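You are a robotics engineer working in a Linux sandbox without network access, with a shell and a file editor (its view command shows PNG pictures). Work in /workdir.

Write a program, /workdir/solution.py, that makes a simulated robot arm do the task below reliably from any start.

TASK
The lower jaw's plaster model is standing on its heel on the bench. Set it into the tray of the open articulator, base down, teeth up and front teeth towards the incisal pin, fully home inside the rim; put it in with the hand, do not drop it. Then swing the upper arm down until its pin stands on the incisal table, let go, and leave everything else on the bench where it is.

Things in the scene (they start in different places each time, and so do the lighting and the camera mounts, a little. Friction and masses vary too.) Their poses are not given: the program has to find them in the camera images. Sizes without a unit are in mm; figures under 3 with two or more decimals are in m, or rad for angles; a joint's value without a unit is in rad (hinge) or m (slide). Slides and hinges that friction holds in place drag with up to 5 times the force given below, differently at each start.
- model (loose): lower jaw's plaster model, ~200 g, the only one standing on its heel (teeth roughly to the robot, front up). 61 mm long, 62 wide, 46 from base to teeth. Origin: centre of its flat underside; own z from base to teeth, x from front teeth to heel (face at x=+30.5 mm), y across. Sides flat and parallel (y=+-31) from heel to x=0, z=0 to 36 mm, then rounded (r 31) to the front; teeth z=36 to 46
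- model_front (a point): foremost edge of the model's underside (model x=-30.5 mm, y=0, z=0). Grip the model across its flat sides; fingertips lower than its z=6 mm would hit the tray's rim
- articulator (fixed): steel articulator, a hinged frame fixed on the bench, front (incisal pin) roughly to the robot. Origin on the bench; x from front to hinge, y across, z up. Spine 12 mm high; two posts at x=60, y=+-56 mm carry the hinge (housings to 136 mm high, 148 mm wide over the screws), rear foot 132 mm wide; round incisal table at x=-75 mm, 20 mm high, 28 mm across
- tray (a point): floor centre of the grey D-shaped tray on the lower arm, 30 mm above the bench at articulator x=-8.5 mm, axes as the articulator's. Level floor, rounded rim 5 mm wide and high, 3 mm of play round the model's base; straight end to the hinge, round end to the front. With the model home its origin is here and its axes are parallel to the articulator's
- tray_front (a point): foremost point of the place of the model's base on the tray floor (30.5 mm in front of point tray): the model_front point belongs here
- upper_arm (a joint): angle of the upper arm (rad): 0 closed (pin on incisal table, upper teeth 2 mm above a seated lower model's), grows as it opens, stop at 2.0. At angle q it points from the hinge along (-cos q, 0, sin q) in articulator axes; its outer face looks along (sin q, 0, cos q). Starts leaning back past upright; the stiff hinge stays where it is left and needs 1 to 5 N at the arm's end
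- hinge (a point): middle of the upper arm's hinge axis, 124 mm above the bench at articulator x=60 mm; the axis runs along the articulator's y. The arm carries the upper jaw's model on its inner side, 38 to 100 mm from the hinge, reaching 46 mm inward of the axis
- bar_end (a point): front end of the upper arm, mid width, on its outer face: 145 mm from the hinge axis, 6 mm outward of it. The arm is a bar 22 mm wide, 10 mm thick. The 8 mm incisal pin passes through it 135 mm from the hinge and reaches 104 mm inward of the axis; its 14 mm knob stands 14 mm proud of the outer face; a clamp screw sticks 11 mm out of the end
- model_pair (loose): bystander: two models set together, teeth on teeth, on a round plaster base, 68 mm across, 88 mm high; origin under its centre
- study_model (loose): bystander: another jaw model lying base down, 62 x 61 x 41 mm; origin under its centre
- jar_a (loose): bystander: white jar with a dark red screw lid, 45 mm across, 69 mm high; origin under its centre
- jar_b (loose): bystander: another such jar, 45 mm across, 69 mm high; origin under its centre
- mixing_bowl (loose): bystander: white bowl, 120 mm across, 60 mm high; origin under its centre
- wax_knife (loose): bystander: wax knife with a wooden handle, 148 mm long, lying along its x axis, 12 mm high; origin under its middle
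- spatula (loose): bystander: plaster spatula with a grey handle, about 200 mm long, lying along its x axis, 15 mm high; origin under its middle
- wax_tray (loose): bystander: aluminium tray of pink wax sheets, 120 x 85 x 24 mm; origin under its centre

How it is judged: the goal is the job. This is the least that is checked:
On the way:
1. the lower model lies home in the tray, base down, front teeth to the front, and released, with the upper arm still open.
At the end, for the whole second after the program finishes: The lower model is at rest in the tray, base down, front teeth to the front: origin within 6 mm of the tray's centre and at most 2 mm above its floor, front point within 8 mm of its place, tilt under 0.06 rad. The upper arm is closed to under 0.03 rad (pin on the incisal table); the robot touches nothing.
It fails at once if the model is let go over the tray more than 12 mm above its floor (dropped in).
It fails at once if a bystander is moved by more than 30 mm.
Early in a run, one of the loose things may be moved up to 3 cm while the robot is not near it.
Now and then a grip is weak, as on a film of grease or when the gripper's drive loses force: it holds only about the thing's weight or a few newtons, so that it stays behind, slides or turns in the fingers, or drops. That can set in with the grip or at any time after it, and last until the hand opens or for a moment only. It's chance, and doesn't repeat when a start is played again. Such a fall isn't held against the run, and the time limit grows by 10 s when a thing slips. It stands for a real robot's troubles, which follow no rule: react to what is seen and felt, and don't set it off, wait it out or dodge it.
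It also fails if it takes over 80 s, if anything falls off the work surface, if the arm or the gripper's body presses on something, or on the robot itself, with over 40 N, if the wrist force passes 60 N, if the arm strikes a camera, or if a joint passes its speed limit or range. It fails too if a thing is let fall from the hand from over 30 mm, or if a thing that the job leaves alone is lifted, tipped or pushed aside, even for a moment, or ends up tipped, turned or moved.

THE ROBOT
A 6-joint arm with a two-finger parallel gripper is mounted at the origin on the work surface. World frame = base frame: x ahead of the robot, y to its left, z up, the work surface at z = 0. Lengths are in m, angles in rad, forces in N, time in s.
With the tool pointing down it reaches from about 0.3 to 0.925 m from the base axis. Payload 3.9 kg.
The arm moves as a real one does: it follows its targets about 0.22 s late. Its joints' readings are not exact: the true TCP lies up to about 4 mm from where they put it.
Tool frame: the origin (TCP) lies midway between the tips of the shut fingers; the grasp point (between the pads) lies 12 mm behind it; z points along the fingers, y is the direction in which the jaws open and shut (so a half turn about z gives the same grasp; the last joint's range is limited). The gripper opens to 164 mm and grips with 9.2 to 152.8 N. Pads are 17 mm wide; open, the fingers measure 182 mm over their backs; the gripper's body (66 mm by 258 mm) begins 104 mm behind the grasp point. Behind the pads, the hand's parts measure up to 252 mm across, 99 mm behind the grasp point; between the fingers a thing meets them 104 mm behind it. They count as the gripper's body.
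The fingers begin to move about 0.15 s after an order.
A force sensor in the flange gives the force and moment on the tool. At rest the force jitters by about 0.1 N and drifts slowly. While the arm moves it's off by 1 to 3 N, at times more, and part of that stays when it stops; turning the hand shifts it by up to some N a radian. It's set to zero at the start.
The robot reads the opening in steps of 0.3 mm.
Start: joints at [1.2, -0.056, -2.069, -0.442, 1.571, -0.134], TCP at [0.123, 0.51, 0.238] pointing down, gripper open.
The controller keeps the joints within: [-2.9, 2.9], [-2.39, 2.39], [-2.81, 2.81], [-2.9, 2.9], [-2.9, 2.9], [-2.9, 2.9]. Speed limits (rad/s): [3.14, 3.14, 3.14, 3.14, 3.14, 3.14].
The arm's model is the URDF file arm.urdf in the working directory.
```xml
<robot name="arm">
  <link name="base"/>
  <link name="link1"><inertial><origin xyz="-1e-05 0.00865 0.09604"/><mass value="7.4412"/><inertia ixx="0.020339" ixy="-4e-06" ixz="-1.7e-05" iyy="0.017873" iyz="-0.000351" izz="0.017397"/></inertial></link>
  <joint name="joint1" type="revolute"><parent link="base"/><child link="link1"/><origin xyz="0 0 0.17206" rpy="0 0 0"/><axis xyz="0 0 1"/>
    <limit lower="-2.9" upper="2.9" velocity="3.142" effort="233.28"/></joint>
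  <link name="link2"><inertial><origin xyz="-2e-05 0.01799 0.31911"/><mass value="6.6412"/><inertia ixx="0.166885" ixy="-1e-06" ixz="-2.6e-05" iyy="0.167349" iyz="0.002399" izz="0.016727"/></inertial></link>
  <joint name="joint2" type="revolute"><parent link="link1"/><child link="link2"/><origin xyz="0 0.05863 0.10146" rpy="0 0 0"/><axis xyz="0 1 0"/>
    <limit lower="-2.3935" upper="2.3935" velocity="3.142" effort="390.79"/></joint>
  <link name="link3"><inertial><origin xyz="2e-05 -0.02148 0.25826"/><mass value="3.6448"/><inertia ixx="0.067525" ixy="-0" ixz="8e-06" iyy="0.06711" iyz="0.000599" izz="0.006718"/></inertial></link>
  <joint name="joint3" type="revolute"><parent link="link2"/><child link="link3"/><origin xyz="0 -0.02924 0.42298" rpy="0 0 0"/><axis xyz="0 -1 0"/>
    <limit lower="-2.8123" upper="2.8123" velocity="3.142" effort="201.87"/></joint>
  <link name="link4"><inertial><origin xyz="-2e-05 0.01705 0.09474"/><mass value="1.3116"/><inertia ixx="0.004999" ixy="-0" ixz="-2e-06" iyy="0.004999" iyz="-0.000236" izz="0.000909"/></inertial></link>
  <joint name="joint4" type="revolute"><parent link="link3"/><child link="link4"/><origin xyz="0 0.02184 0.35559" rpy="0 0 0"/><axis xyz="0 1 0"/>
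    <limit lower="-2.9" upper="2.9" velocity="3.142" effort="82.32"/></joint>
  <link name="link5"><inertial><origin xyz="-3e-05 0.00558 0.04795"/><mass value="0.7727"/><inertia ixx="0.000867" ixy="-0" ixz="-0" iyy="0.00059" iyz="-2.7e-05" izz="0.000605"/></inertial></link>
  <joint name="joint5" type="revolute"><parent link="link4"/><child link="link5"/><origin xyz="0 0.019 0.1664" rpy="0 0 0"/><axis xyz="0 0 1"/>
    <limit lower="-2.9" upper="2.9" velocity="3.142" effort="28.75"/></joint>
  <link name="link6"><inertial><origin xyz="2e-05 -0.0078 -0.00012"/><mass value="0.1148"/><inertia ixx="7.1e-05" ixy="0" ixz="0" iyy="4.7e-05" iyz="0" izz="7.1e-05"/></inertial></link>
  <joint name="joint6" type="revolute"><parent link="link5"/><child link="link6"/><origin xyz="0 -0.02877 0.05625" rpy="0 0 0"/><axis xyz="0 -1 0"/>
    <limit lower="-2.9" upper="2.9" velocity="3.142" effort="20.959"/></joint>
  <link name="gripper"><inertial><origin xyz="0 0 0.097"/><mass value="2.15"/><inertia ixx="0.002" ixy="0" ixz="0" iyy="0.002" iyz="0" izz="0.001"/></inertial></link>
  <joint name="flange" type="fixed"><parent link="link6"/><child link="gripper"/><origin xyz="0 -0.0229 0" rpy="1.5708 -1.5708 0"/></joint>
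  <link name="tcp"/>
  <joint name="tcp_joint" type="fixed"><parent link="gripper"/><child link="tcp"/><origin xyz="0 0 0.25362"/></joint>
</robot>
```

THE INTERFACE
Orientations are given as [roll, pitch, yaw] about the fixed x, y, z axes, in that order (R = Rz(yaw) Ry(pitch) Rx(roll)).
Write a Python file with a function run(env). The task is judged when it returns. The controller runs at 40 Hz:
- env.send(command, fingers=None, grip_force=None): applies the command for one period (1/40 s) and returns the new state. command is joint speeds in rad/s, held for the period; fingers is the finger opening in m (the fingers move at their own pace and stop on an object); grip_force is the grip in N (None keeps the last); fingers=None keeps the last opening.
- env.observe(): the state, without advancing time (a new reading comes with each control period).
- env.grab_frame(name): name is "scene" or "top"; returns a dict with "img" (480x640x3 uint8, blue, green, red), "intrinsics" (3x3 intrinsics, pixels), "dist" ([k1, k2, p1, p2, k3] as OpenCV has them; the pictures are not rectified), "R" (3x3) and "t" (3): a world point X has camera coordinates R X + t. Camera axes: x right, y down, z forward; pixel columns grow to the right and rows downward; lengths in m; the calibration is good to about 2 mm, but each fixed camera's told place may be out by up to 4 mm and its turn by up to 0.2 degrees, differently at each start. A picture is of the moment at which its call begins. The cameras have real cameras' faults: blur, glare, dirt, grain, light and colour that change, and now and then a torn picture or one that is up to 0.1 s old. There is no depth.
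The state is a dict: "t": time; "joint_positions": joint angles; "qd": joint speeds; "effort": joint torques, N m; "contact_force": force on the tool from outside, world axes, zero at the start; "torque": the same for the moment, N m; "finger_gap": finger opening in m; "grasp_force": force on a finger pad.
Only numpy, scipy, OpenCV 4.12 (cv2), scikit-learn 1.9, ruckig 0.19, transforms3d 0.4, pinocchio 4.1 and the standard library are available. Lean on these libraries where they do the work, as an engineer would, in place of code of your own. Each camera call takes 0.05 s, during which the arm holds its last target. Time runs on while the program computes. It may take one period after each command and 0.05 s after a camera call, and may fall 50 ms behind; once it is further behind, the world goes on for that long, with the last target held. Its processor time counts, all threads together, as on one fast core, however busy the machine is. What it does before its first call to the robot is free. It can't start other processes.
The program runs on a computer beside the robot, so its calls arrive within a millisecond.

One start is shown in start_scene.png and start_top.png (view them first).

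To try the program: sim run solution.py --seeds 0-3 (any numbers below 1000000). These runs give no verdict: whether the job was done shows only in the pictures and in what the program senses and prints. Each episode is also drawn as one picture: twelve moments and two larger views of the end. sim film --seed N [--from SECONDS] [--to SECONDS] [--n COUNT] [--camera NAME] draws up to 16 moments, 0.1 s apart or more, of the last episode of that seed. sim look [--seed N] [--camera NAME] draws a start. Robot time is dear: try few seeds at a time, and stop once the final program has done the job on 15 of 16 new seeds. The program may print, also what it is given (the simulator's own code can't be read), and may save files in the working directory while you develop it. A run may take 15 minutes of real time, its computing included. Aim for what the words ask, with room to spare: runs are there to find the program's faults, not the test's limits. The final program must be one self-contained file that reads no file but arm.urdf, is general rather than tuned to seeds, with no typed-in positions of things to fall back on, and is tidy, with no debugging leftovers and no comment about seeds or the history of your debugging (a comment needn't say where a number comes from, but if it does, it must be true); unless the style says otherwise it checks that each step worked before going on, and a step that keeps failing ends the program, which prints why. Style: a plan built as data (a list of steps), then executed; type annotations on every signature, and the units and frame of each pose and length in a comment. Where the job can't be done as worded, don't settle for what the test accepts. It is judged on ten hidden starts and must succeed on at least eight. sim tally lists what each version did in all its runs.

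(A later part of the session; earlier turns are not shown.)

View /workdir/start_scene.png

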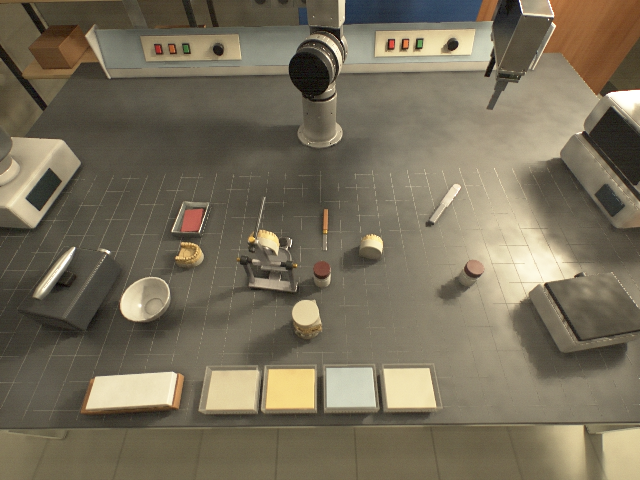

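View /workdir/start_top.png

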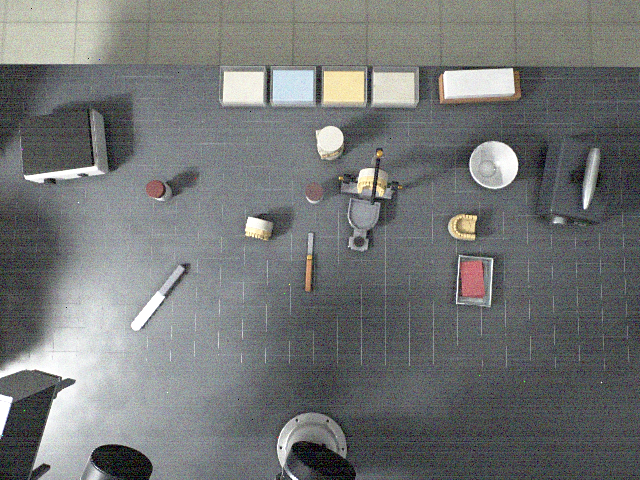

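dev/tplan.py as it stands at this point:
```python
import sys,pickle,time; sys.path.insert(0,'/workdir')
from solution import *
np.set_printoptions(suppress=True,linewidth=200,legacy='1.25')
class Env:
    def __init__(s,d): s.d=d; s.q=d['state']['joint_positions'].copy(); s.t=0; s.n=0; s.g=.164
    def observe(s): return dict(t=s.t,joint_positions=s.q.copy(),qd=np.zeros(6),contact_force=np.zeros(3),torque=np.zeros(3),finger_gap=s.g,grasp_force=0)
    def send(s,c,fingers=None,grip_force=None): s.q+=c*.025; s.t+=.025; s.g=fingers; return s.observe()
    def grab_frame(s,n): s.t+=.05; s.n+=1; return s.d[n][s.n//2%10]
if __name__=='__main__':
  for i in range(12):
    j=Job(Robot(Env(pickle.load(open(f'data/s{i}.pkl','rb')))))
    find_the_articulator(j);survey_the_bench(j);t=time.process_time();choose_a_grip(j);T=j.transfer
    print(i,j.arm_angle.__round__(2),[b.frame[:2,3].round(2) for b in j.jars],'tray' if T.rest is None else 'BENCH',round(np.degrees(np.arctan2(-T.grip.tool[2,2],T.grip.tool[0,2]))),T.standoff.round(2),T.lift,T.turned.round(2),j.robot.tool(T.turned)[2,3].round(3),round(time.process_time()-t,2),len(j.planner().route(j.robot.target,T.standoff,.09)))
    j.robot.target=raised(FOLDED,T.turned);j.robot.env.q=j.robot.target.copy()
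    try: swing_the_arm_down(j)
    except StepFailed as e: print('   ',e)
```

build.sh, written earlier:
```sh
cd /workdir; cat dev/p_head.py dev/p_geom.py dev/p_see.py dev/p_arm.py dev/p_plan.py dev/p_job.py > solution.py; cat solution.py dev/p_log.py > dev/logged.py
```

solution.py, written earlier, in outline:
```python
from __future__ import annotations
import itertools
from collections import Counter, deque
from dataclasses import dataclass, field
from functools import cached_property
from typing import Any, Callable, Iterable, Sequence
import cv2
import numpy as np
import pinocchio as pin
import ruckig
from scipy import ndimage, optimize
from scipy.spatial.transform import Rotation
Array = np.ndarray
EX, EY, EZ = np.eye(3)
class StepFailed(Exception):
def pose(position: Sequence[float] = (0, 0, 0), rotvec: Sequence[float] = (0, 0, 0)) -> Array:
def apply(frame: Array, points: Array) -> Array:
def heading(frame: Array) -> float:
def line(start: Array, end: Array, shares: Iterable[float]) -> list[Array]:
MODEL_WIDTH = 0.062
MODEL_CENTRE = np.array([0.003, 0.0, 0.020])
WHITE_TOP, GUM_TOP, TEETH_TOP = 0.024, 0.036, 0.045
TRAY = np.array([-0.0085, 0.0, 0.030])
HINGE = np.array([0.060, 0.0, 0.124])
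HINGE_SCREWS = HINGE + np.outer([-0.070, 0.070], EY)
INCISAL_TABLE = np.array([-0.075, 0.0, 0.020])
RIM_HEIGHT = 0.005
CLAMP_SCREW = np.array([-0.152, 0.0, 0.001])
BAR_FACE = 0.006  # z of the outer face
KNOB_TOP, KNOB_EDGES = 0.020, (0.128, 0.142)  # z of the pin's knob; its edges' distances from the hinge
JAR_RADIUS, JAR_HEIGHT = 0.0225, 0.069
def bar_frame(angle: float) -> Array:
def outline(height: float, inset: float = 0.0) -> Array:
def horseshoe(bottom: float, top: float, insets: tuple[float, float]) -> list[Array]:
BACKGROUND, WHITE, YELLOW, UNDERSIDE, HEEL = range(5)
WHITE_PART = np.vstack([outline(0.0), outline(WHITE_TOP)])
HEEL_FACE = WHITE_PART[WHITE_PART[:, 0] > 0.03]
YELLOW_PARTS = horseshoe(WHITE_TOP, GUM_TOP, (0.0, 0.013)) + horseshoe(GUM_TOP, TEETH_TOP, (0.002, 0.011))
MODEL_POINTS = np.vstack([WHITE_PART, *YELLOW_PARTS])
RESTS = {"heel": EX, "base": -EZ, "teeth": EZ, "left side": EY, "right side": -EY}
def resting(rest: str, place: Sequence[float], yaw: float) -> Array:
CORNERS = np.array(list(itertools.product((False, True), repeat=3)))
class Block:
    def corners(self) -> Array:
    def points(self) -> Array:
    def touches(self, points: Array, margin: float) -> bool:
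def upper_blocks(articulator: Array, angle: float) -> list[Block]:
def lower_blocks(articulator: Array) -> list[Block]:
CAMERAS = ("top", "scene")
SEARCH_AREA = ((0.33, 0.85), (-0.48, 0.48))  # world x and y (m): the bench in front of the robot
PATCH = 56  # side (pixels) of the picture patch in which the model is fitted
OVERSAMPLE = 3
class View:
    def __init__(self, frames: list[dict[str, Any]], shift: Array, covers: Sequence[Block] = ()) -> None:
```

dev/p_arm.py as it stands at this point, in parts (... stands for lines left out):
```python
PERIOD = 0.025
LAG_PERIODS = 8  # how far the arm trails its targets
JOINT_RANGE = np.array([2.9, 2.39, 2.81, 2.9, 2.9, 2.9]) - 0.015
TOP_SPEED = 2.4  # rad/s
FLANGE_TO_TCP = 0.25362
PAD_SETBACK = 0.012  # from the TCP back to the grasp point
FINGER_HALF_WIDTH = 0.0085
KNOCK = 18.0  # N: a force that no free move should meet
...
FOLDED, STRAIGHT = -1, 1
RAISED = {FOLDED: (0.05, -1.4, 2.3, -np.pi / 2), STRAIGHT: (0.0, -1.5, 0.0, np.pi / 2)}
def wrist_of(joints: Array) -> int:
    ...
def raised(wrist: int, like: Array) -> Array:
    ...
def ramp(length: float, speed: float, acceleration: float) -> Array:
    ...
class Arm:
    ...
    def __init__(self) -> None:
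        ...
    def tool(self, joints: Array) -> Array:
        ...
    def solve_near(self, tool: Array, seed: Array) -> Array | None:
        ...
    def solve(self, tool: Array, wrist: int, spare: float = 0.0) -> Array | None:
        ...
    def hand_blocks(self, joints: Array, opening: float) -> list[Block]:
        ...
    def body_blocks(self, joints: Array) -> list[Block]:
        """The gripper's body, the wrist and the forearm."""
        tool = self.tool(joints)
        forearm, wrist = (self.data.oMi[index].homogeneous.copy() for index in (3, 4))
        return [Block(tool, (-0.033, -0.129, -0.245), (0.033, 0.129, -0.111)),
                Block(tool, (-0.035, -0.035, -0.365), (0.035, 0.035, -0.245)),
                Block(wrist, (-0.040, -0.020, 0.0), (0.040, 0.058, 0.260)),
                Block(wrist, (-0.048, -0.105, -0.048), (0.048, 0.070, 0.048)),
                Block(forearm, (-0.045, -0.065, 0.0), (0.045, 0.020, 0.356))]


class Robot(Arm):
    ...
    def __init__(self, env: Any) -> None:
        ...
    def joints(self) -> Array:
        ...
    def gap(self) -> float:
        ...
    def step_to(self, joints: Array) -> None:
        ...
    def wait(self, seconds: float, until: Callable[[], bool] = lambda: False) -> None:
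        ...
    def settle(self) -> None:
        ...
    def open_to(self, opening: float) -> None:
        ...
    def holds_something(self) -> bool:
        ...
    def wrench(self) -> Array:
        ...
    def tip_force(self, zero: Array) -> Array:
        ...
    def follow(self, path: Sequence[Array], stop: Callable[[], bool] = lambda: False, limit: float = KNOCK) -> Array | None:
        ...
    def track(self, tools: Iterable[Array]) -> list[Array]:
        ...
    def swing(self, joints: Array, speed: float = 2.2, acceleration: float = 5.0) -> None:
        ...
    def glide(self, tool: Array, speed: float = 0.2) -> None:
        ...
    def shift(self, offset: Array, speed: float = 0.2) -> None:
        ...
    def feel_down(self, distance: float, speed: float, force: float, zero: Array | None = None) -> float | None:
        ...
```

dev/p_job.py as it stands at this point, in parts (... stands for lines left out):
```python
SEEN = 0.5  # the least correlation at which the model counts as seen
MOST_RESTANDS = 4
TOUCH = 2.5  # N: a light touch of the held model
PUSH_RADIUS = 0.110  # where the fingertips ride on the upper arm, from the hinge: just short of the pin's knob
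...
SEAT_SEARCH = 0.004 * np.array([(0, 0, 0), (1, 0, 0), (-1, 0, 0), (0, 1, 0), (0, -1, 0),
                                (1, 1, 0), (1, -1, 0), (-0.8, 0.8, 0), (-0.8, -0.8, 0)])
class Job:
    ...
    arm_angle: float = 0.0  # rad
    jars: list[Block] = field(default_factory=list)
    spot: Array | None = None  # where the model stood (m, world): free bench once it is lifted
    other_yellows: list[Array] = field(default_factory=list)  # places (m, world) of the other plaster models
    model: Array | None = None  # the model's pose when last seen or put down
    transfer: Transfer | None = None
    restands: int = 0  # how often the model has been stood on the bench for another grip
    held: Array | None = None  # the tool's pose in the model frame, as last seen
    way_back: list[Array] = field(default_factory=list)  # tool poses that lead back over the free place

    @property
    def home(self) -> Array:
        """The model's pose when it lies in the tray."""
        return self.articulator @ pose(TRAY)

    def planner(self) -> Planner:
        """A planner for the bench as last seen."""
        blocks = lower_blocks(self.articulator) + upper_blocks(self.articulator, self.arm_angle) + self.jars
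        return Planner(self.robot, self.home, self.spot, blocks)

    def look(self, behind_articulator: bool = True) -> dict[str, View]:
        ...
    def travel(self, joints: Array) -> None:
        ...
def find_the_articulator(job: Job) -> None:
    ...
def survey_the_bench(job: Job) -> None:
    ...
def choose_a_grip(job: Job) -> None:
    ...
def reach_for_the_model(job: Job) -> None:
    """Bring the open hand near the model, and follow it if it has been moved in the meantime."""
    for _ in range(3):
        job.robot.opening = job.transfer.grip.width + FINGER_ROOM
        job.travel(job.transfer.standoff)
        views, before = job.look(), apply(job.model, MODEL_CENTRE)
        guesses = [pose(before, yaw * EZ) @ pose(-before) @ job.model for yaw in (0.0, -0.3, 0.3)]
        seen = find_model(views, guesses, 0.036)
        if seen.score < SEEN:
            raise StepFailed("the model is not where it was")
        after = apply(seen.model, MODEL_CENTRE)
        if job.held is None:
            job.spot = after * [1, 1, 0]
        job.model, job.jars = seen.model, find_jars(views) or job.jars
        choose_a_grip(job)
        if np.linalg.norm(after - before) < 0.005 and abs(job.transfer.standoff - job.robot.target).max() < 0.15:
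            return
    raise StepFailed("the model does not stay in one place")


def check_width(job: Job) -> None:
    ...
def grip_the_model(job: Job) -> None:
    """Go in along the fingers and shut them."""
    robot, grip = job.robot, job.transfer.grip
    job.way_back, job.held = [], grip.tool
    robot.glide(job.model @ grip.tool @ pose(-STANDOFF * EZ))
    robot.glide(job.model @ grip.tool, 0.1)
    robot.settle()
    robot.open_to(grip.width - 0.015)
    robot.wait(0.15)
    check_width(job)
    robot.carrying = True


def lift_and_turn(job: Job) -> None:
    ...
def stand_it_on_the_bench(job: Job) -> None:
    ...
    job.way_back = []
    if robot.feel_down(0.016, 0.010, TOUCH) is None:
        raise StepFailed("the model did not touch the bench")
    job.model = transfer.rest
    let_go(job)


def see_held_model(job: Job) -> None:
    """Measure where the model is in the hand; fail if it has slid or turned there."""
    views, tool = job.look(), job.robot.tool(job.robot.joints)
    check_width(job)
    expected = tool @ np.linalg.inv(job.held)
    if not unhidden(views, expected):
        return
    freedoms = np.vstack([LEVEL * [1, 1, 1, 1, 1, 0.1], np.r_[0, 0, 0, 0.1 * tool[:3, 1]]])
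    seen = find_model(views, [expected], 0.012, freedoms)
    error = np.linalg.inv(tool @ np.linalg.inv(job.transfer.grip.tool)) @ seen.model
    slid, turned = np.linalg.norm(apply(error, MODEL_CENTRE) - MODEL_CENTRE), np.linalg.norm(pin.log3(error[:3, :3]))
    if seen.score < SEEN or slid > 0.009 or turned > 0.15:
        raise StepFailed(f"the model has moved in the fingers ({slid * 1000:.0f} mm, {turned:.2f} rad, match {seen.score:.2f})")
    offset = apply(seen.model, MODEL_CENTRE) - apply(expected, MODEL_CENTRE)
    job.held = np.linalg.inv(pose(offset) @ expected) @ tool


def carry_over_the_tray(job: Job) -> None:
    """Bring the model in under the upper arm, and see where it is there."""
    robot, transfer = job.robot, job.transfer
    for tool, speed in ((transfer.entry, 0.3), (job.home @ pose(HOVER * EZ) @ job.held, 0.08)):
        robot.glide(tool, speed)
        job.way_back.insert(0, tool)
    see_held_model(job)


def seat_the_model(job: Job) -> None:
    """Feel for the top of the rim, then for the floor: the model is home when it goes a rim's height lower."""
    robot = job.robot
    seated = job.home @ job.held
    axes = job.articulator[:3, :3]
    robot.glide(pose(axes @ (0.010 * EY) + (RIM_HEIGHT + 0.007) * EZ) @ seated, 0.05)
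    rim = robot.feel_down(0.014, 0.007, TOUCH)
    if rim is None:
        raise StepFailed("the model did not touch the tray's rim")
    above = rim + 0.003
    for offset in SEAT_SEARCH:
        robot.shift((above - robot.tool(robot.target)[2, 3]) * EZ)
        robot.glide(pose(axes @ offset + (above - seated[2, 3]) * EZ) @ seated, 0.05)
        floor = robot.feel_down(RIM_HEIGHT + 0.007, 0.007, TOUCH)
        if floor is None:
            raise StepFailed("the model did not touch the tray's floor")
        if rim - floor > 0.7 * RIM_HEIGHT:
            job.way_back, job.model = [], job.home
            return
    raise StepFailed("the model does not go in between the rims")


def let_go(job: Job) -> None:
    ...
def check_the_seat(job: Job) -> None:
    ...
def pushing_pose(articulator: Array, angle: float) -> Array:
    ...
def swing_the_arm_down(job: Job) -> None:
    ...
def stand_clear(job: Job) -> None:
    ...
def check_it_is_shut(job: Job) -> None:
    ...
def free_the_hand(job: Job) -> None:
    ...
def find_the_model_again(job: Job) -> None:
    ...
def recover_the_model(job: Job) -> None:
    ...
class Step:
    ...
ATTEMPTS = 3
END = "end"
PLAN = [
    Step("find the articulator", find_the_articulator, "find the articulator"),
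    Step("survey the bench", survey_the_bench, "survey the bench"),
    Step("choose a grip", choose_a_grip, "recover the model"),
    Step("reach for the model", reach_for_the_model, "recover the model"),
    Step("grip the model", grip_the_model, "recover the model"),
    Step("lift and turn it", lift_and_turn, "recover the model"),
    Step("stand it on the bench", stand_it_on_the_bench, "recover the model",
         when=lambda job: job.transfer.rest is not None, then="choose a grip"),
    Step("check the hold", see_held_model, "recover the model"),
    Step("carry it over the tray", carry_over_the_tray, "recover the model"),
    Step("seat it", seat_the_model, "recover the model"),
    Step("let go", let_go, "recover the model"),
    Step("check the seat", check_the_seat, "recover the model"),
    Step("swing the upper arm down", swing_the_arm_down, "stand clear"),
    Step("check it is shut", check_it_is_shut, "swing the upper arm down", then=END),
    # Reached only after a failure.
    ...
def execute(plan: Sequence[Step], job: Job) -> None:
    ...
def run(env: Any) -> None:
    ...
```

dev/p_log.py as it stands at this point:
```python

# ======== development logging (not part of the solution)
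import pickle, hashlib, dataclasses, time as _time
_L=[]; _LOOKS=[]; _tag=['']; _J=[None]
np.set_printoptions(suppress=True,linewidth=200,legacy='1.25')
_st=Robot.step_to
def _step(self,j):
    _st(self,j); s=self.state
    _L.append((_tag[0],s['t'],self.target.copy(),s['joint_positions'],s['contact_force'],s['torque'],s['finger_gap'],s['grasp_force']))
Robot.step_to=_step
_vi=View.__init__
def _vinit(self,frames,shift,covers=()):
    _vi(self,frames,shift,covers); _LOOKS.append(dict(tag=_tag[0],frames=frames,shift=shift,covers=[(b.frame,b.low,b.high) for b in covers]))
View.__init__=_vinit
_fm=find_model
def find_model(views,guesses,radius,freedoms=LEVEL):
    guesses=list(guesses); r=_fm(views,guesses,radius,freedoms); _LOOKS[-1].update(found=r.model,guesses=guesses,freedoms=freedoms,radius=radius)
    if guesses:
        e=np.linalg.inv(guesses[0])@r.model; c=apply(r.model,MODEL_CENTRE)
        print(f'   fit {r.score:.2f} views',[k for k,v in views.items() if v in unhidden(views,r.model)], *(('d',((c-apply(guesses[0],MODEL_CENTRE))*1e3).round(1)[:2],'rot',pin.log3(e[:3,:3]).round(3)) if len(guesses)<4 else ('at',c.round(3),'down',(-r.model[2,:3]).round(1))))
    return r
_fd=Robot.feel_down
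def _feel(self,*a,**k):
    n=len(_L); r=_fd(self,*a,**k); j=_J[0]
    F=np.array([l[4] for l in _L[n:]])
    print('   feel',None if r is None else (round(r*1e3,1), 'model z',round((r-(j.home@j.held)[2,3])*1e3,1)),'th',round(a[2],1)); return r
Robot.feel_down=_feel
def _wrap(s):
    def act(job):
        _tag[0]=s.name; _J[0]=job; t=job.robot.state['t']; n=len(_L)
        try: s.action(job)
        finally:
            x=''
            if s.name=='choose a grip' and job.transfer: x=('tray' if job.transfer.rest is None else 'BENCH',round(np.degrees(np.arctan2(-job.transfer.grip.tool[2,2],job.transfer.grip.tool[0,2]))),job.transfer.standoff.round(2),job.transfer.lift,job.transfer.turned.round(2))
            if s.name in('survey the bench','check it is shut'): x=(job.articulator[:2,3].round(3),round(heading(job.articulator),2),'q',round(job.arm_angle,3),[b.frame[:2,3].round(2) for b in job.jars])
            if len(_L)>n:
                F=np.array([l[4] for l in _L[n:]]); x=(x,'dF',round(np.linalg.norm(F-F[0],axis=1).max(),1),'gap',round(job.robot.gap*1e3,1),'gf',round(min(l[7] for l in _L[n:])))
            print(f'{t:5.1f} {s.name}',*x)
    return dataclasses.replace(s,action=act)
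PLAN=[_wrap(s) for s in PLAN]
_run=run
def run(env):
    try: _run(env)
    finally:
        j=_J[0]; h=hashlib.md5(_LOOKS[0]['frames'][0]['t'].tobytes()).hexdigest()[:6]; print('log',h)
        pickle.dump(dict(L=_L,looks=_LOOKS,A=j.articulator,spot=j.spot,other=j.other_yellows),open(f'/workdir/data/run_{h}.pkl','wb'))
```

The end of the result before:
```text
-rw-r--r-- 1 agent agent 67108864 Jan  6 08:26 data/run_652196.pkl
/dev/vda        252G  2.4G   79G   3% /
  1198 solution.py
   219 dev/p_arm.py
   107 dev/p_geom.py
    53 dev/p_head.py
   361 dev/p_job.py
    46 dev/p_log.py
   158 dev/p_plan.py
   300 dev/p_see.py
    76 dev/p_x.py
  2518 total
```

```bash
cd /workdir; rm data/run_*; cat > dev/t4.py <<'E'
import sys; sys.path.insert(0,'dev')
from tplan import *
d=pickle.load(open('data/x1.pkl','rb'));P=d['P'];L=d['L'];A=Arm();O=[]
last=lambda t:[l for l in L if l[0]==t][-1]
for k,t in (('pre','flip'),('show','roll')):
    l=last(t);R=[]
    for c in CAMERAS:
        v=View(P[k][c],P['sh'][c]);im=cv2.resize(v.image.astype(np.uint8),None,fx=3,fy=3)
        for n,b in enumerate(A.hand_blocks(l[9],l[6])+A.body_blocks(l[9])+upper_blocks(P['A'],1.75)):
            cv2.polylines(im,[cv2.convexHull((v.project(b.corners())*3+1).astype(np.int32))],True,[(0,0,255),(0,255,0),(255,100,0)][n%3],1)
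        R.append(im[400:1300,700:1600] if c=='top' else im[0:900,400:1300])
    O.append(np.hstack(R))
cv2.imwrite('/tmp/z.png',np.vstack(O))
E
python3 dev/t4.py
```

View /tmp/z.png

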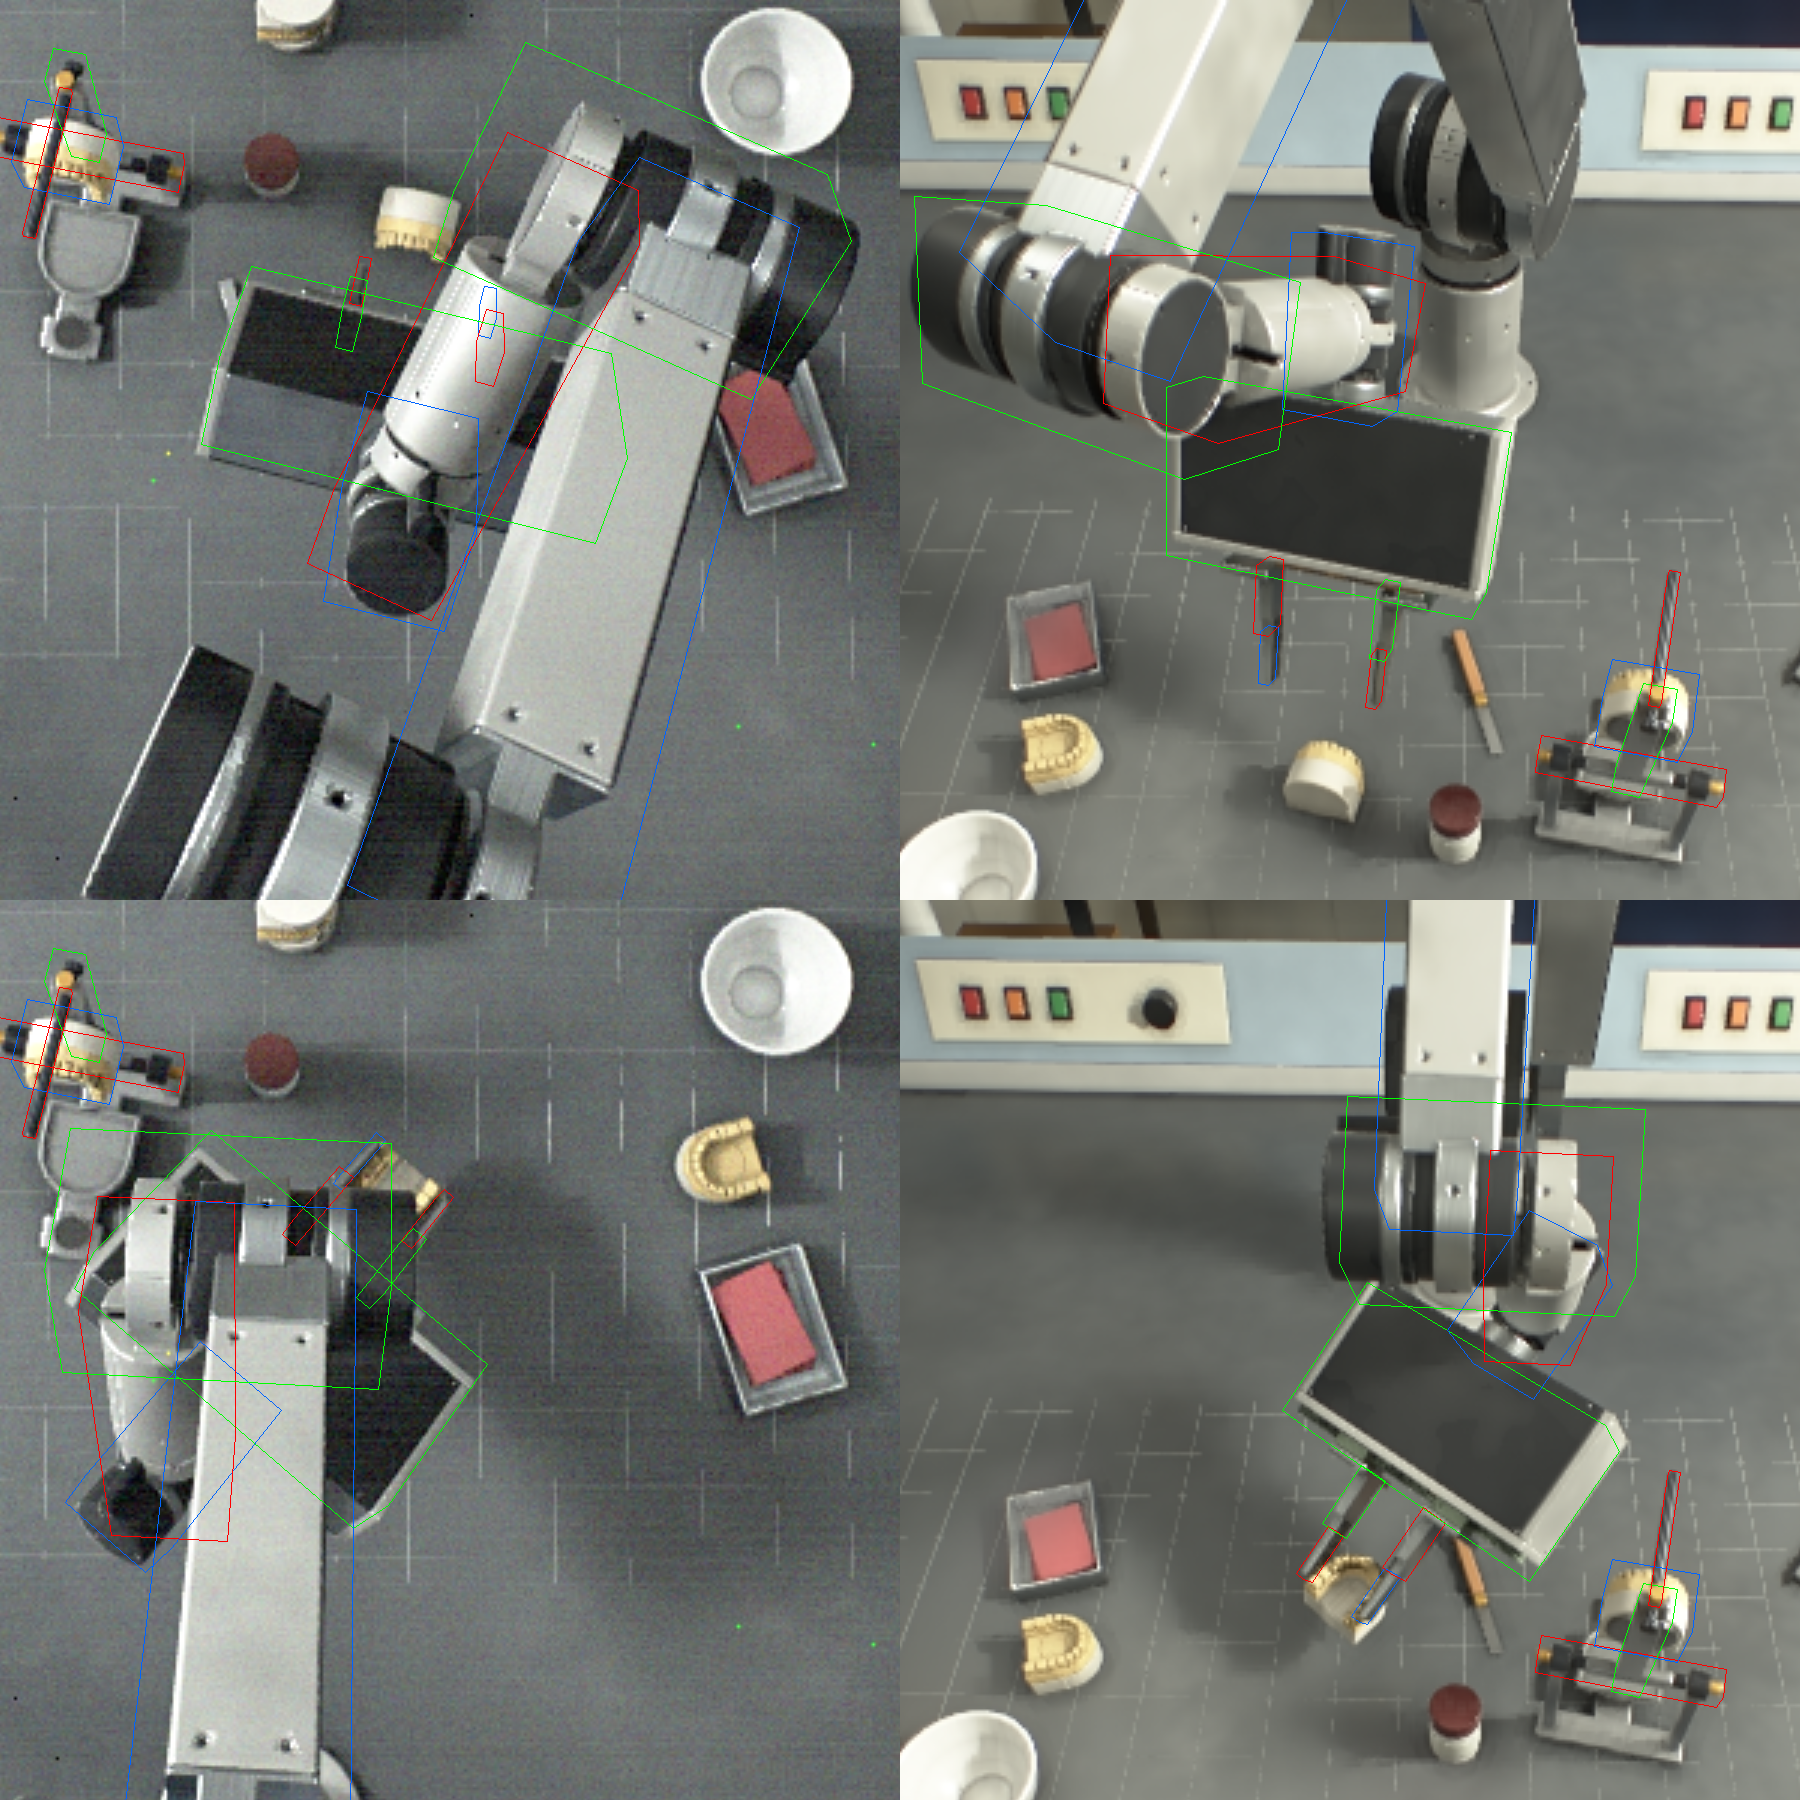

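```bash
cd /workdir; python3 - <<'E'
exec(open('dev/sub.py').read())
sub('p_arm.py',("""                Block(wrist, (-0.040, -0.020, 0.0), (0.040, 0.058, 0.260)),
                Block(wrist, (-0.048, -0.105, -0.048), (0.048, 0.070, 0.048)),
                Block(forearm, (-0.045, -0.065, 0.0), (0.045, 0.020, 0.356))]""","""                Block(wrist, (-0.036, -0.016, 0.0), (0.036, 0.054, 0.260)),
                Block(forearm, (-0.040, -0.065, 0.0), (0.040, 0.015, 0.356)),
                *(Block(wrist @ pose(rotvec=turn * EY), (-0.048, -0.120, -0.028), (0.048, 0.042, 0.028))
                  for turn in np.radians([0, 60, 120]))]"""),("The gripper's body, the wrist and the forearm.","The gripper's body, the wrist, the forearm and the round housing between those two."))
between('p_job.py',"def see_held_model","def carry_over",'''def see_held_model(job: Job) -> None:
    """Measure how far the held model is from where the joints put it; fail if it has slid or turned in the hand."""
    views, tool = job.look(), job.robot.tool(job.robot.joints)
    check_width(job)
    expected = pose(job.offset) @ tool @ np.linalg.inv(job.transfer.grip.tool)
    if not unhidden(views, expected):
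        return
    freedoms = np.vstack([LEVEL * [1, 1, 1, 1, 1, 0.1], np.r_[0, 0, 0, 0.1 * tool[:3, 1]]])
    seen = find_model(views, [expected], 0.012, freedoms)
    job.offset = job.offset + apply(seen.model, MODEL_CENTRE) - apply(expected, MODEL_CENTRE)
    slid, turned = np.linalg.norm(job.offset), np.linalg.norm(pin.log3(expected[:3, :3].T @ seen.model[:3, :3]))
    if seen.score < SEEN or slid > 0.011 or turned > 0.15:
        raise StepFailed(f"the model has moved in the fingers ({slid * 1000:.0f} mm, {turned:.2f} rad, match {seen.score:.2f})")


''')
sub('p_job.py',("    held: Array | None = None  # the tool's pose in the model frame, as last seen\n","    handled: bool = False  # whether the model has been gripped yet\n    offset: Array | None = None  # from where the joints put the held model to where it is seen (m, world axes)\n"),
("if job.held is None:","if not job.handled:"),("job.way_back, job.held = [], grip.tool","job.way_back, job.handled, job.offset = [], True, np.zeros(3)"),
("job.home @ pose(HOVER * EZ) @ job.held","pose(HOVER * EZ) @ job.seated"),("seated = job.home @ job.held","seated = job.seated"),
("    def planner(self)",'''    @property
    def seated(self) -> Array:
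        """The tool's pose, as the joints read it, that puts the held model in the tray."""
        return pose(-self.offset) @ self.home @ self.transfer.grip.tool

    def planner(self)'''))
sub('p_log.py',("frames=frames,shift","frames=[dict(frames[0],img=cv2.imencode('.png',self.image[60:400,130:520].round().astype(np.uint8),[cv2.IMWRITE_PNG_COMPRESSION,1])[1])],shift"),("(j.home@j.held)","j.seated"),
("r=_fm(views,guesses,radius,freedoms);","r=_fm(views,guesses,radius,freedoms); share=lambda v:round(float(np.average(crop(v.open,patch_corner(v,r.model)),weights=1.000001-draw_model(v,r.model,patch_corner(v,r.model))[...,0])),2);"),
("[k for k,v in views.items() if v in unhidden(views,r.model)]","[share(v) for v in views.values()]"))
E
cat > dev/rl.py <<'E'
import sys,pickle; sys.path.insert(0,'/workdir')
from solution import *
np.set_printoptions(suppress=True,linewidth=200,legacy='1.25')
SEED=dict(zip(range(12),'af592e 8521d0 652196 f9ba2d 5bf2fb ea48b8 2b5254 e3c1b2 40e2d3 5e87fb 6bb19f 94136f'.split()))
def load(h): return pickle.load(open(f'/workdir/data/run_{SEED[int(h)] if len(str(h))<3 else h}.pkl','rb'))
def mk(l):
    f=dict(l['frames'][0]);im=cv2.imdecode(f['img'],1);f['img']=cv2.copyMakeBorder(im,60,80,130,120,cv2.BORDER_REFLECT)
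    return View([f],l['shift'],[Block(*c) for c in l['covers']])
def looks(d):
    K=d['looks']
    for a,b in zip(K[::2],K[1::2]): yield b,dict(top=mk(a),scene=mk(b))
def overlay(v,T,s=5):
    c=patch_corner(v,T); im=cv2.resize(crop(v.image,c),None,fx=s,fy=s,interpolation=cv2.INTER_CUBIC).clip(0,255).astype(np.uint8)
    lab=cv2.resize(draw_model(v,T,c),None,fx=s,fy=s,interpolation=cv2.INTER_CUBIC).argmax(-1).astype(np.uint8)
    m=cv2.resize(crop(v.open,c),None,fx=s,fy=s,interpolation=cv2.INTER_NEAREST)
    im[(lab!=np.roll(lab,1,0))|(lab!=np.roll(lab,1,1))]=(0,0,255); im[...,0][m<.5]=200; return im
def sheet(O,n=3):
    O=O+[O[0]*0]*(-len(O)%n); cv2.imwrite('/tmp/z.png',np.vstack([np.hstack(O[i:i+n]) for i in range(0,len(O),n)]))
if __name__=='__main__':
    O=[]
    for h in sys.argv[2:]:
        for l,V in looks(load(h)):
            if 'found' in l and any(k in l['tag'] for k in sys.argv[1].split(',')):
                o=np.hstack([overlay(v,l['found']) for v in V.values()]);cv2.putText(o,h+' '+l['tag'],(3,14),0,.5,(0,255,0));O.append(o)
    sheet(O)
E
sh dev/build.sh; time sim run dev/logged.py --seeds 2-3; python3 dev/rl.py hold,carry,seat 2 3
```

View /tmp/z.png

```text
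seed 2: ran (73.96 s, 1.93 s of it while the program computed)
  peaks (forces smoothed over 0.04 s; joint_speed as a share of its limit): {'wrist_N': 32.51, 'joint_speed': 0.7}
  printed:
      0.0 find the articulator  dF 0.5 gap 164.0 gf 0
       fit 0.87 views [1.0, 1.0] at [ 0.561 -0.137  0.028] down [ 1. -0. -0.]
      0.2 survey the bench (array([0.557, 0.146]), -0.2, 'q', 1.75, [array([ 0.44, -0.39]), array([ 0.62, -0.01]), array([0.69, 0.38])]) dF 0.7 gap 164.0 gf 0
      1.3 choose a grip tray 30 [-0.42  0.64 -1.38  2.18 -1.66 -0.16] 0.05 [-0.09  0.51 -1.78  1.48 -1.02 -2.78]
       fit 0.88 views [1.0, 1.0] d [14.6 10.1] rot [-0.015  0.     0.   ]
       fit 0.89 views [0.67, 1.0] d [ 0.2 -0.3] rot [-0.01  0.    0.  ]
      1.3 reach for the model  dF 6.8 gap 90.1 gf 0
      7.6 grip the model  dF 2.4 gap 61.7 gf 0
     10.1 lift and turn it  dF 5.9 gap 61.7 gf 70
       fit 0.84 views [0.09, 0.62] d [-1.5  4.2] rot [-0.     0.044 -0.001]
     12.7 check the hold  dF 1.4 gap 61.7 gf 70
       fit 0.44 views [0.73, 0.0] d [-3.5  2.9] rot [-0.    -0.012 -0.002]
     13.1 carry it over the tray  dF 2.6 gap 61.7 gf 70
    15.9 s: 'carry it over the tray' failed: the model has moved in the fingers (9 mm, 0.01 rad, match 0.44)
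       feel (22.3, 'model z', -24.7) th 2.5
       fit 0.81 views [1.0, 1.0] at [ 0.543 -0.116  0.02 ] down [-0. -0. -1.]
     15.9 recover the model  dF 22.1 gap 90.1 gf 0
     25.0 choose a grip tray 40 [ 0.01  0.55 -1.69  1.75 -1.03  0.53] 0.05 [-0.43  0.47 -1.74  1.65 -1.73 -0.14]
       fit 0.83 views [0.98, 1.0] d [0.4 0.2] rot [0.    0.    0.002]
     25.0 reach for the model  dF 4.5 gap 90.1 gf 0
     29.0 grip the model  dF 1.7 gap 61.4 gf 0
     31.6 lift and turn it  dF 5.6 gap 61.4 gf 70
       fit 0.71 views [0.86, 0.8] d [1.2 4.3] rot [-0.    -0.041 -0.009]
     33.2 check the hold  dF 1.5 gap 61.4 gf 70
     33.6 carry it over the tray  dF 3.1 gap 61.4 gf 70
       feel (50.8, 'model z', 5.5) th 2.5
       feel (45.9, 'model z', 0.6) th 2.5
     36.5 seat it  dF 11.9 gap 61.4 gf 70
     41.2 let go  dF 13.5 gap 90.1 gf 0
       fit 0.68 views [1.0, 0.0] d [ 0.2 -2.3] rot [0.    0.    0.017]
     42.5 check the seat  dF 5.7 gap 90.1 gf 0
       feel (132.0, 'model z', 86.8) th 14.0
     43.9 swing the upper arm down  dF 27.7 gap 0.6 gf 0
     55.3 check it is shut (array([0.557, 0.146]), -0.2, 'q', 1.75, [array([ 0.44, -0.39]), array([ 0.43, -0.38]), array([ 0.62, -0.01]), array([0.69, 0.39])]) dF 33.3 gap 0.6 gf 0
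    55.6 s: 'check it is shut' failed: the hand met something
     55.6 swing the upper arm down
    55.6 s: 'swing the upper arm down' failed: there is no clear way for the arm
     55.6 stand clear  dF 6.3 gap 0.6 gf 0
       feel (132.1, 'model z', 86.8) th 9.0
     58.6 swing the upper arm down  dF 24.8 gap 0.6 gf 0
     63.8 check it is shut (array([0.557, 0.146]), -0.2, 'q', 0.055, [array([ 0.44, -0.39]), array([ 0.43, -0.38]), array([ 0.62, -0.01]), array([0.69, 0.39])]) dF 30.0 gap 0.6 gf 0
    64.1 s: 'check it is shut' failed: the hand met something
     64.1 swing the upper arm down
    64.1 s: 'swing the upper arm down' failed: there is no clear way for the arm
     64.1 stand clear  dF 5.3 gap 0.6 gf 0
       feel (132.1, 'model z', 86.8) th 9.0
     67.1 swing the upper arm down  dF 26.1 gap 0.6 gf 0
     72.4 check it is shut (array([0.557, 0.146]), -0.2, 'q', 0.055, [array([ 0.44, -0.39]), array([ 0.43, -0.38]), array([ 0.62, -0.01]), array([0.69, 0.39])]) dF 31.2 gap 0.6 gf 0
    72.7 s: 'check it is shut' failed: the hand met something
    Giving up: 'check it is shut' has failed 3 times.
    log 652196
seed 3: stopped at 80.00 s: out of time (80.0 s, 3.64 s of it while the program computed)
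  peaks (forces smoothed over 0.04 s; joint_speed as a share of its limit): {'wrist_N': 41.79, 'joint_speed': 0.7}
  printed:
      0.0 find the articulator  dF 0.7 gap 164.0 gf 0
       fit 0.77 views [1.0, 1.0] at [0.526 0.142 0.028] down [ 1. -0. -0.]
      0.2 survey the bench (array([ 0.546, -0.166]), 0.04, 'q', 1.63, [array([ 0.43, -0.4 ]), array([ 0.63, -0.01]), array([0.63, 0.36])]) dF 0.9 gap 164.0 gf 0
      1.3 choose a grip tray 30 [ 0.29  0.64 -1.39  2.2  -1.34 -2.73] 0.05 [-0.    0.3  -2.08  1.3  -1.8  -0.14]
       fit 0.78 views [0.66, 1.0] d [21.2 -8.2] rot [ 0.041 -0.    -0.   ]
       fit 0.77 views [0.91, 1.0] d [-0.1 -0.2] rot [-0.018  0.     0.   ]
      1.3 reach for the model  dF 5.4 gap 90.1 gf 0
      8.0 grip the model  dF 1.9 gap 61.7 gf 0
     10.6 lift and turn it  dF 5.7 gap 61.7 gf 70
       fit 0.68 views [0.84, 0.76] d [-4.   0.8] rot [0.    0.048 0.001]
     13.1 check the hold  dF 1.3 gap 61.7 gf 70
       fit 0.66 views [0.58, 0.02] d [ 3.1 -3.3] rot [0.    0.036 0.   ]
     13.6 carry it over the tray  dF 2.6 gap 61.7 gf 70
       feel (55.8, 'model z', 8.8) th 2.5
       feel (55.1, 'model z', 8.1) th 2.5
       feel (51.1, 'model z', 4.1) th 2.5
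     16.6 seat it  dF 15.0 gap 61.7 gf 70
     22.6 let go  dF 19.3 gap 90.1 gf 0
       fit 0.64 views [0.85, 0.08] d [1.7 5.8] rot [ 0.    -0.    -0.014]
     23.9 check the seat  dF 7.0 gap 90.1 gf 0
    25.4 s: 'check the seat' failed: the model does not look home in the tray
       fit 0.66 views [0.84, 0.08] at [ 0.543 -0.161  0.05 ] down [-0. -0. -1.]
     25.4 recover the model  dF 0.5 gap 90.1 gf 0
     26.1 choose a grip tray 30 [-0.92  0.44 -1.93  1.55 -2.36 -0.62] 0.05 [-0.03  0.3  -2.08  1.3  -1.8  -0.14]
       fit 0.65 views [0.85, 0.09] d [-0.4  0.4] rot [ 0.    -0.    -0.018]
     26.1 reach for the model  dF 6.1 gap 90.1 gf 0
     28.3 grip the model  dF 22.6 gap 61.7 gf 0
     31.0 lift and turn it  dF 18.5 gap 61.7 gf 70
    31.3 s: 'lift and turn it' failed: the hand met something
       feel (51.6, 'model z', 4.6) th 2.5
       fit 0.60 views [0.89, 0.1] at [ 0.541 -0.158  0.05 ] down [-0. -0. -1.]
     31.3 recover the model  dF 45.6 gap 90.1 gf 0
     34.6 choose a grip tray 30 [-0.89  0.4  -1.98  1.5  -2.3  -0.55] 0.05 [-0.03  0.3  -2.08  1.3  -1.8  -0.14]
       fit 0.61 views [0.89, 0.1] d [ 0.3 -0.2] rot [0.    0.    0.029]
     34.6 reach for the model  dF 5.8 gap 90.1 gf 0
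     36.9 grip the model  dF 3.4 gap 62.3 gf 0
     39.6 lift and turn it  dF 6.8 gap 62.3 gf 69
       fit 0.68 views [0.85, 0.78] d [-1.7  3.4] rot [-0.     0.038 -0.001]
     41.6 check the hold  dF 2.6 gap 62.3 gf 69
       fit 0.57 views [0.57, 0.0] d [ 2.7 -1. ] rot [ 0.    -0.021  0.001]
     42.0 carry it over the tray  dF 3.6 gap 62.3 gf 69
       feel (47.7, 'model z', 0.7) th 2.5
       feel (47.2, 'model z', 0.2) th 2.5
       feel (49.9, 'model z', 2.9) th 2.5
       feel (48.7, 'model z', 1.7) th 2.5
       feel (47.2, 'model z', 0.2) th 2.5
       feel (47.3, 'model z', 0.3) th 2.5
       feel (50.5, 'model z', 3.5) th 2.5
       feel (49.9, 'model z', 2.9) th 2.5
       feel (47.7, 'model z', 0.7) th 2.5
       feel (50.0, 'model z', 3.0) th 2.5
     44.9 seat it  dF 15.0 gap 62.3 gf 68
    61.4 s: 'seat it' failed: the model does not go in between the rims
       feel (17.4, 'model z', -29.6) th 2.5
       fit 0.71 views [0.91, 1.0] at [0.499 0.125 0.02 ] down [-0. -0. -1.]
     61.4 recover the model  dF 24.9 gap 90.1 gf 0
     71.3 choose a grip tray 40 [-0.1   0.27 -2.08  1.53 -1.85 -0.25] 0.05 [ 0.01  0.42 -1.82  1.61 -1.74 -0.15]
       fit 0.75 views [1.0, 1.0] d [0.  0.7] rot [ 0.    -0.    -0.015]
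     71.3 reach for the model  dF 4.3 gap 90.1 gf 0
     74.5 grip the model  dF 2.0 gap 61.7 gf 0
     77.1 lift and turn it  dF 5.3 gap 61.7 gf 70
       fit 0.66 views [0.38, 0.78] d [-2.5  2.5] rot [0.    0.026 0.003]
     78.3 check the hold  dF 1.9 gap 61.7 gf 70
     78.6 carry it over the tray  dF 3.3 gap 61.7 gf 70
    log f9ba2d
seed 2 drawn, picture: /workdir/pics/film_17_2.png
seed 3 drawn, picture: /workdir/pics/film_17_3.png
2 run

real	3m41.519s
user	0m0.037s
sys	0m0.021s
```

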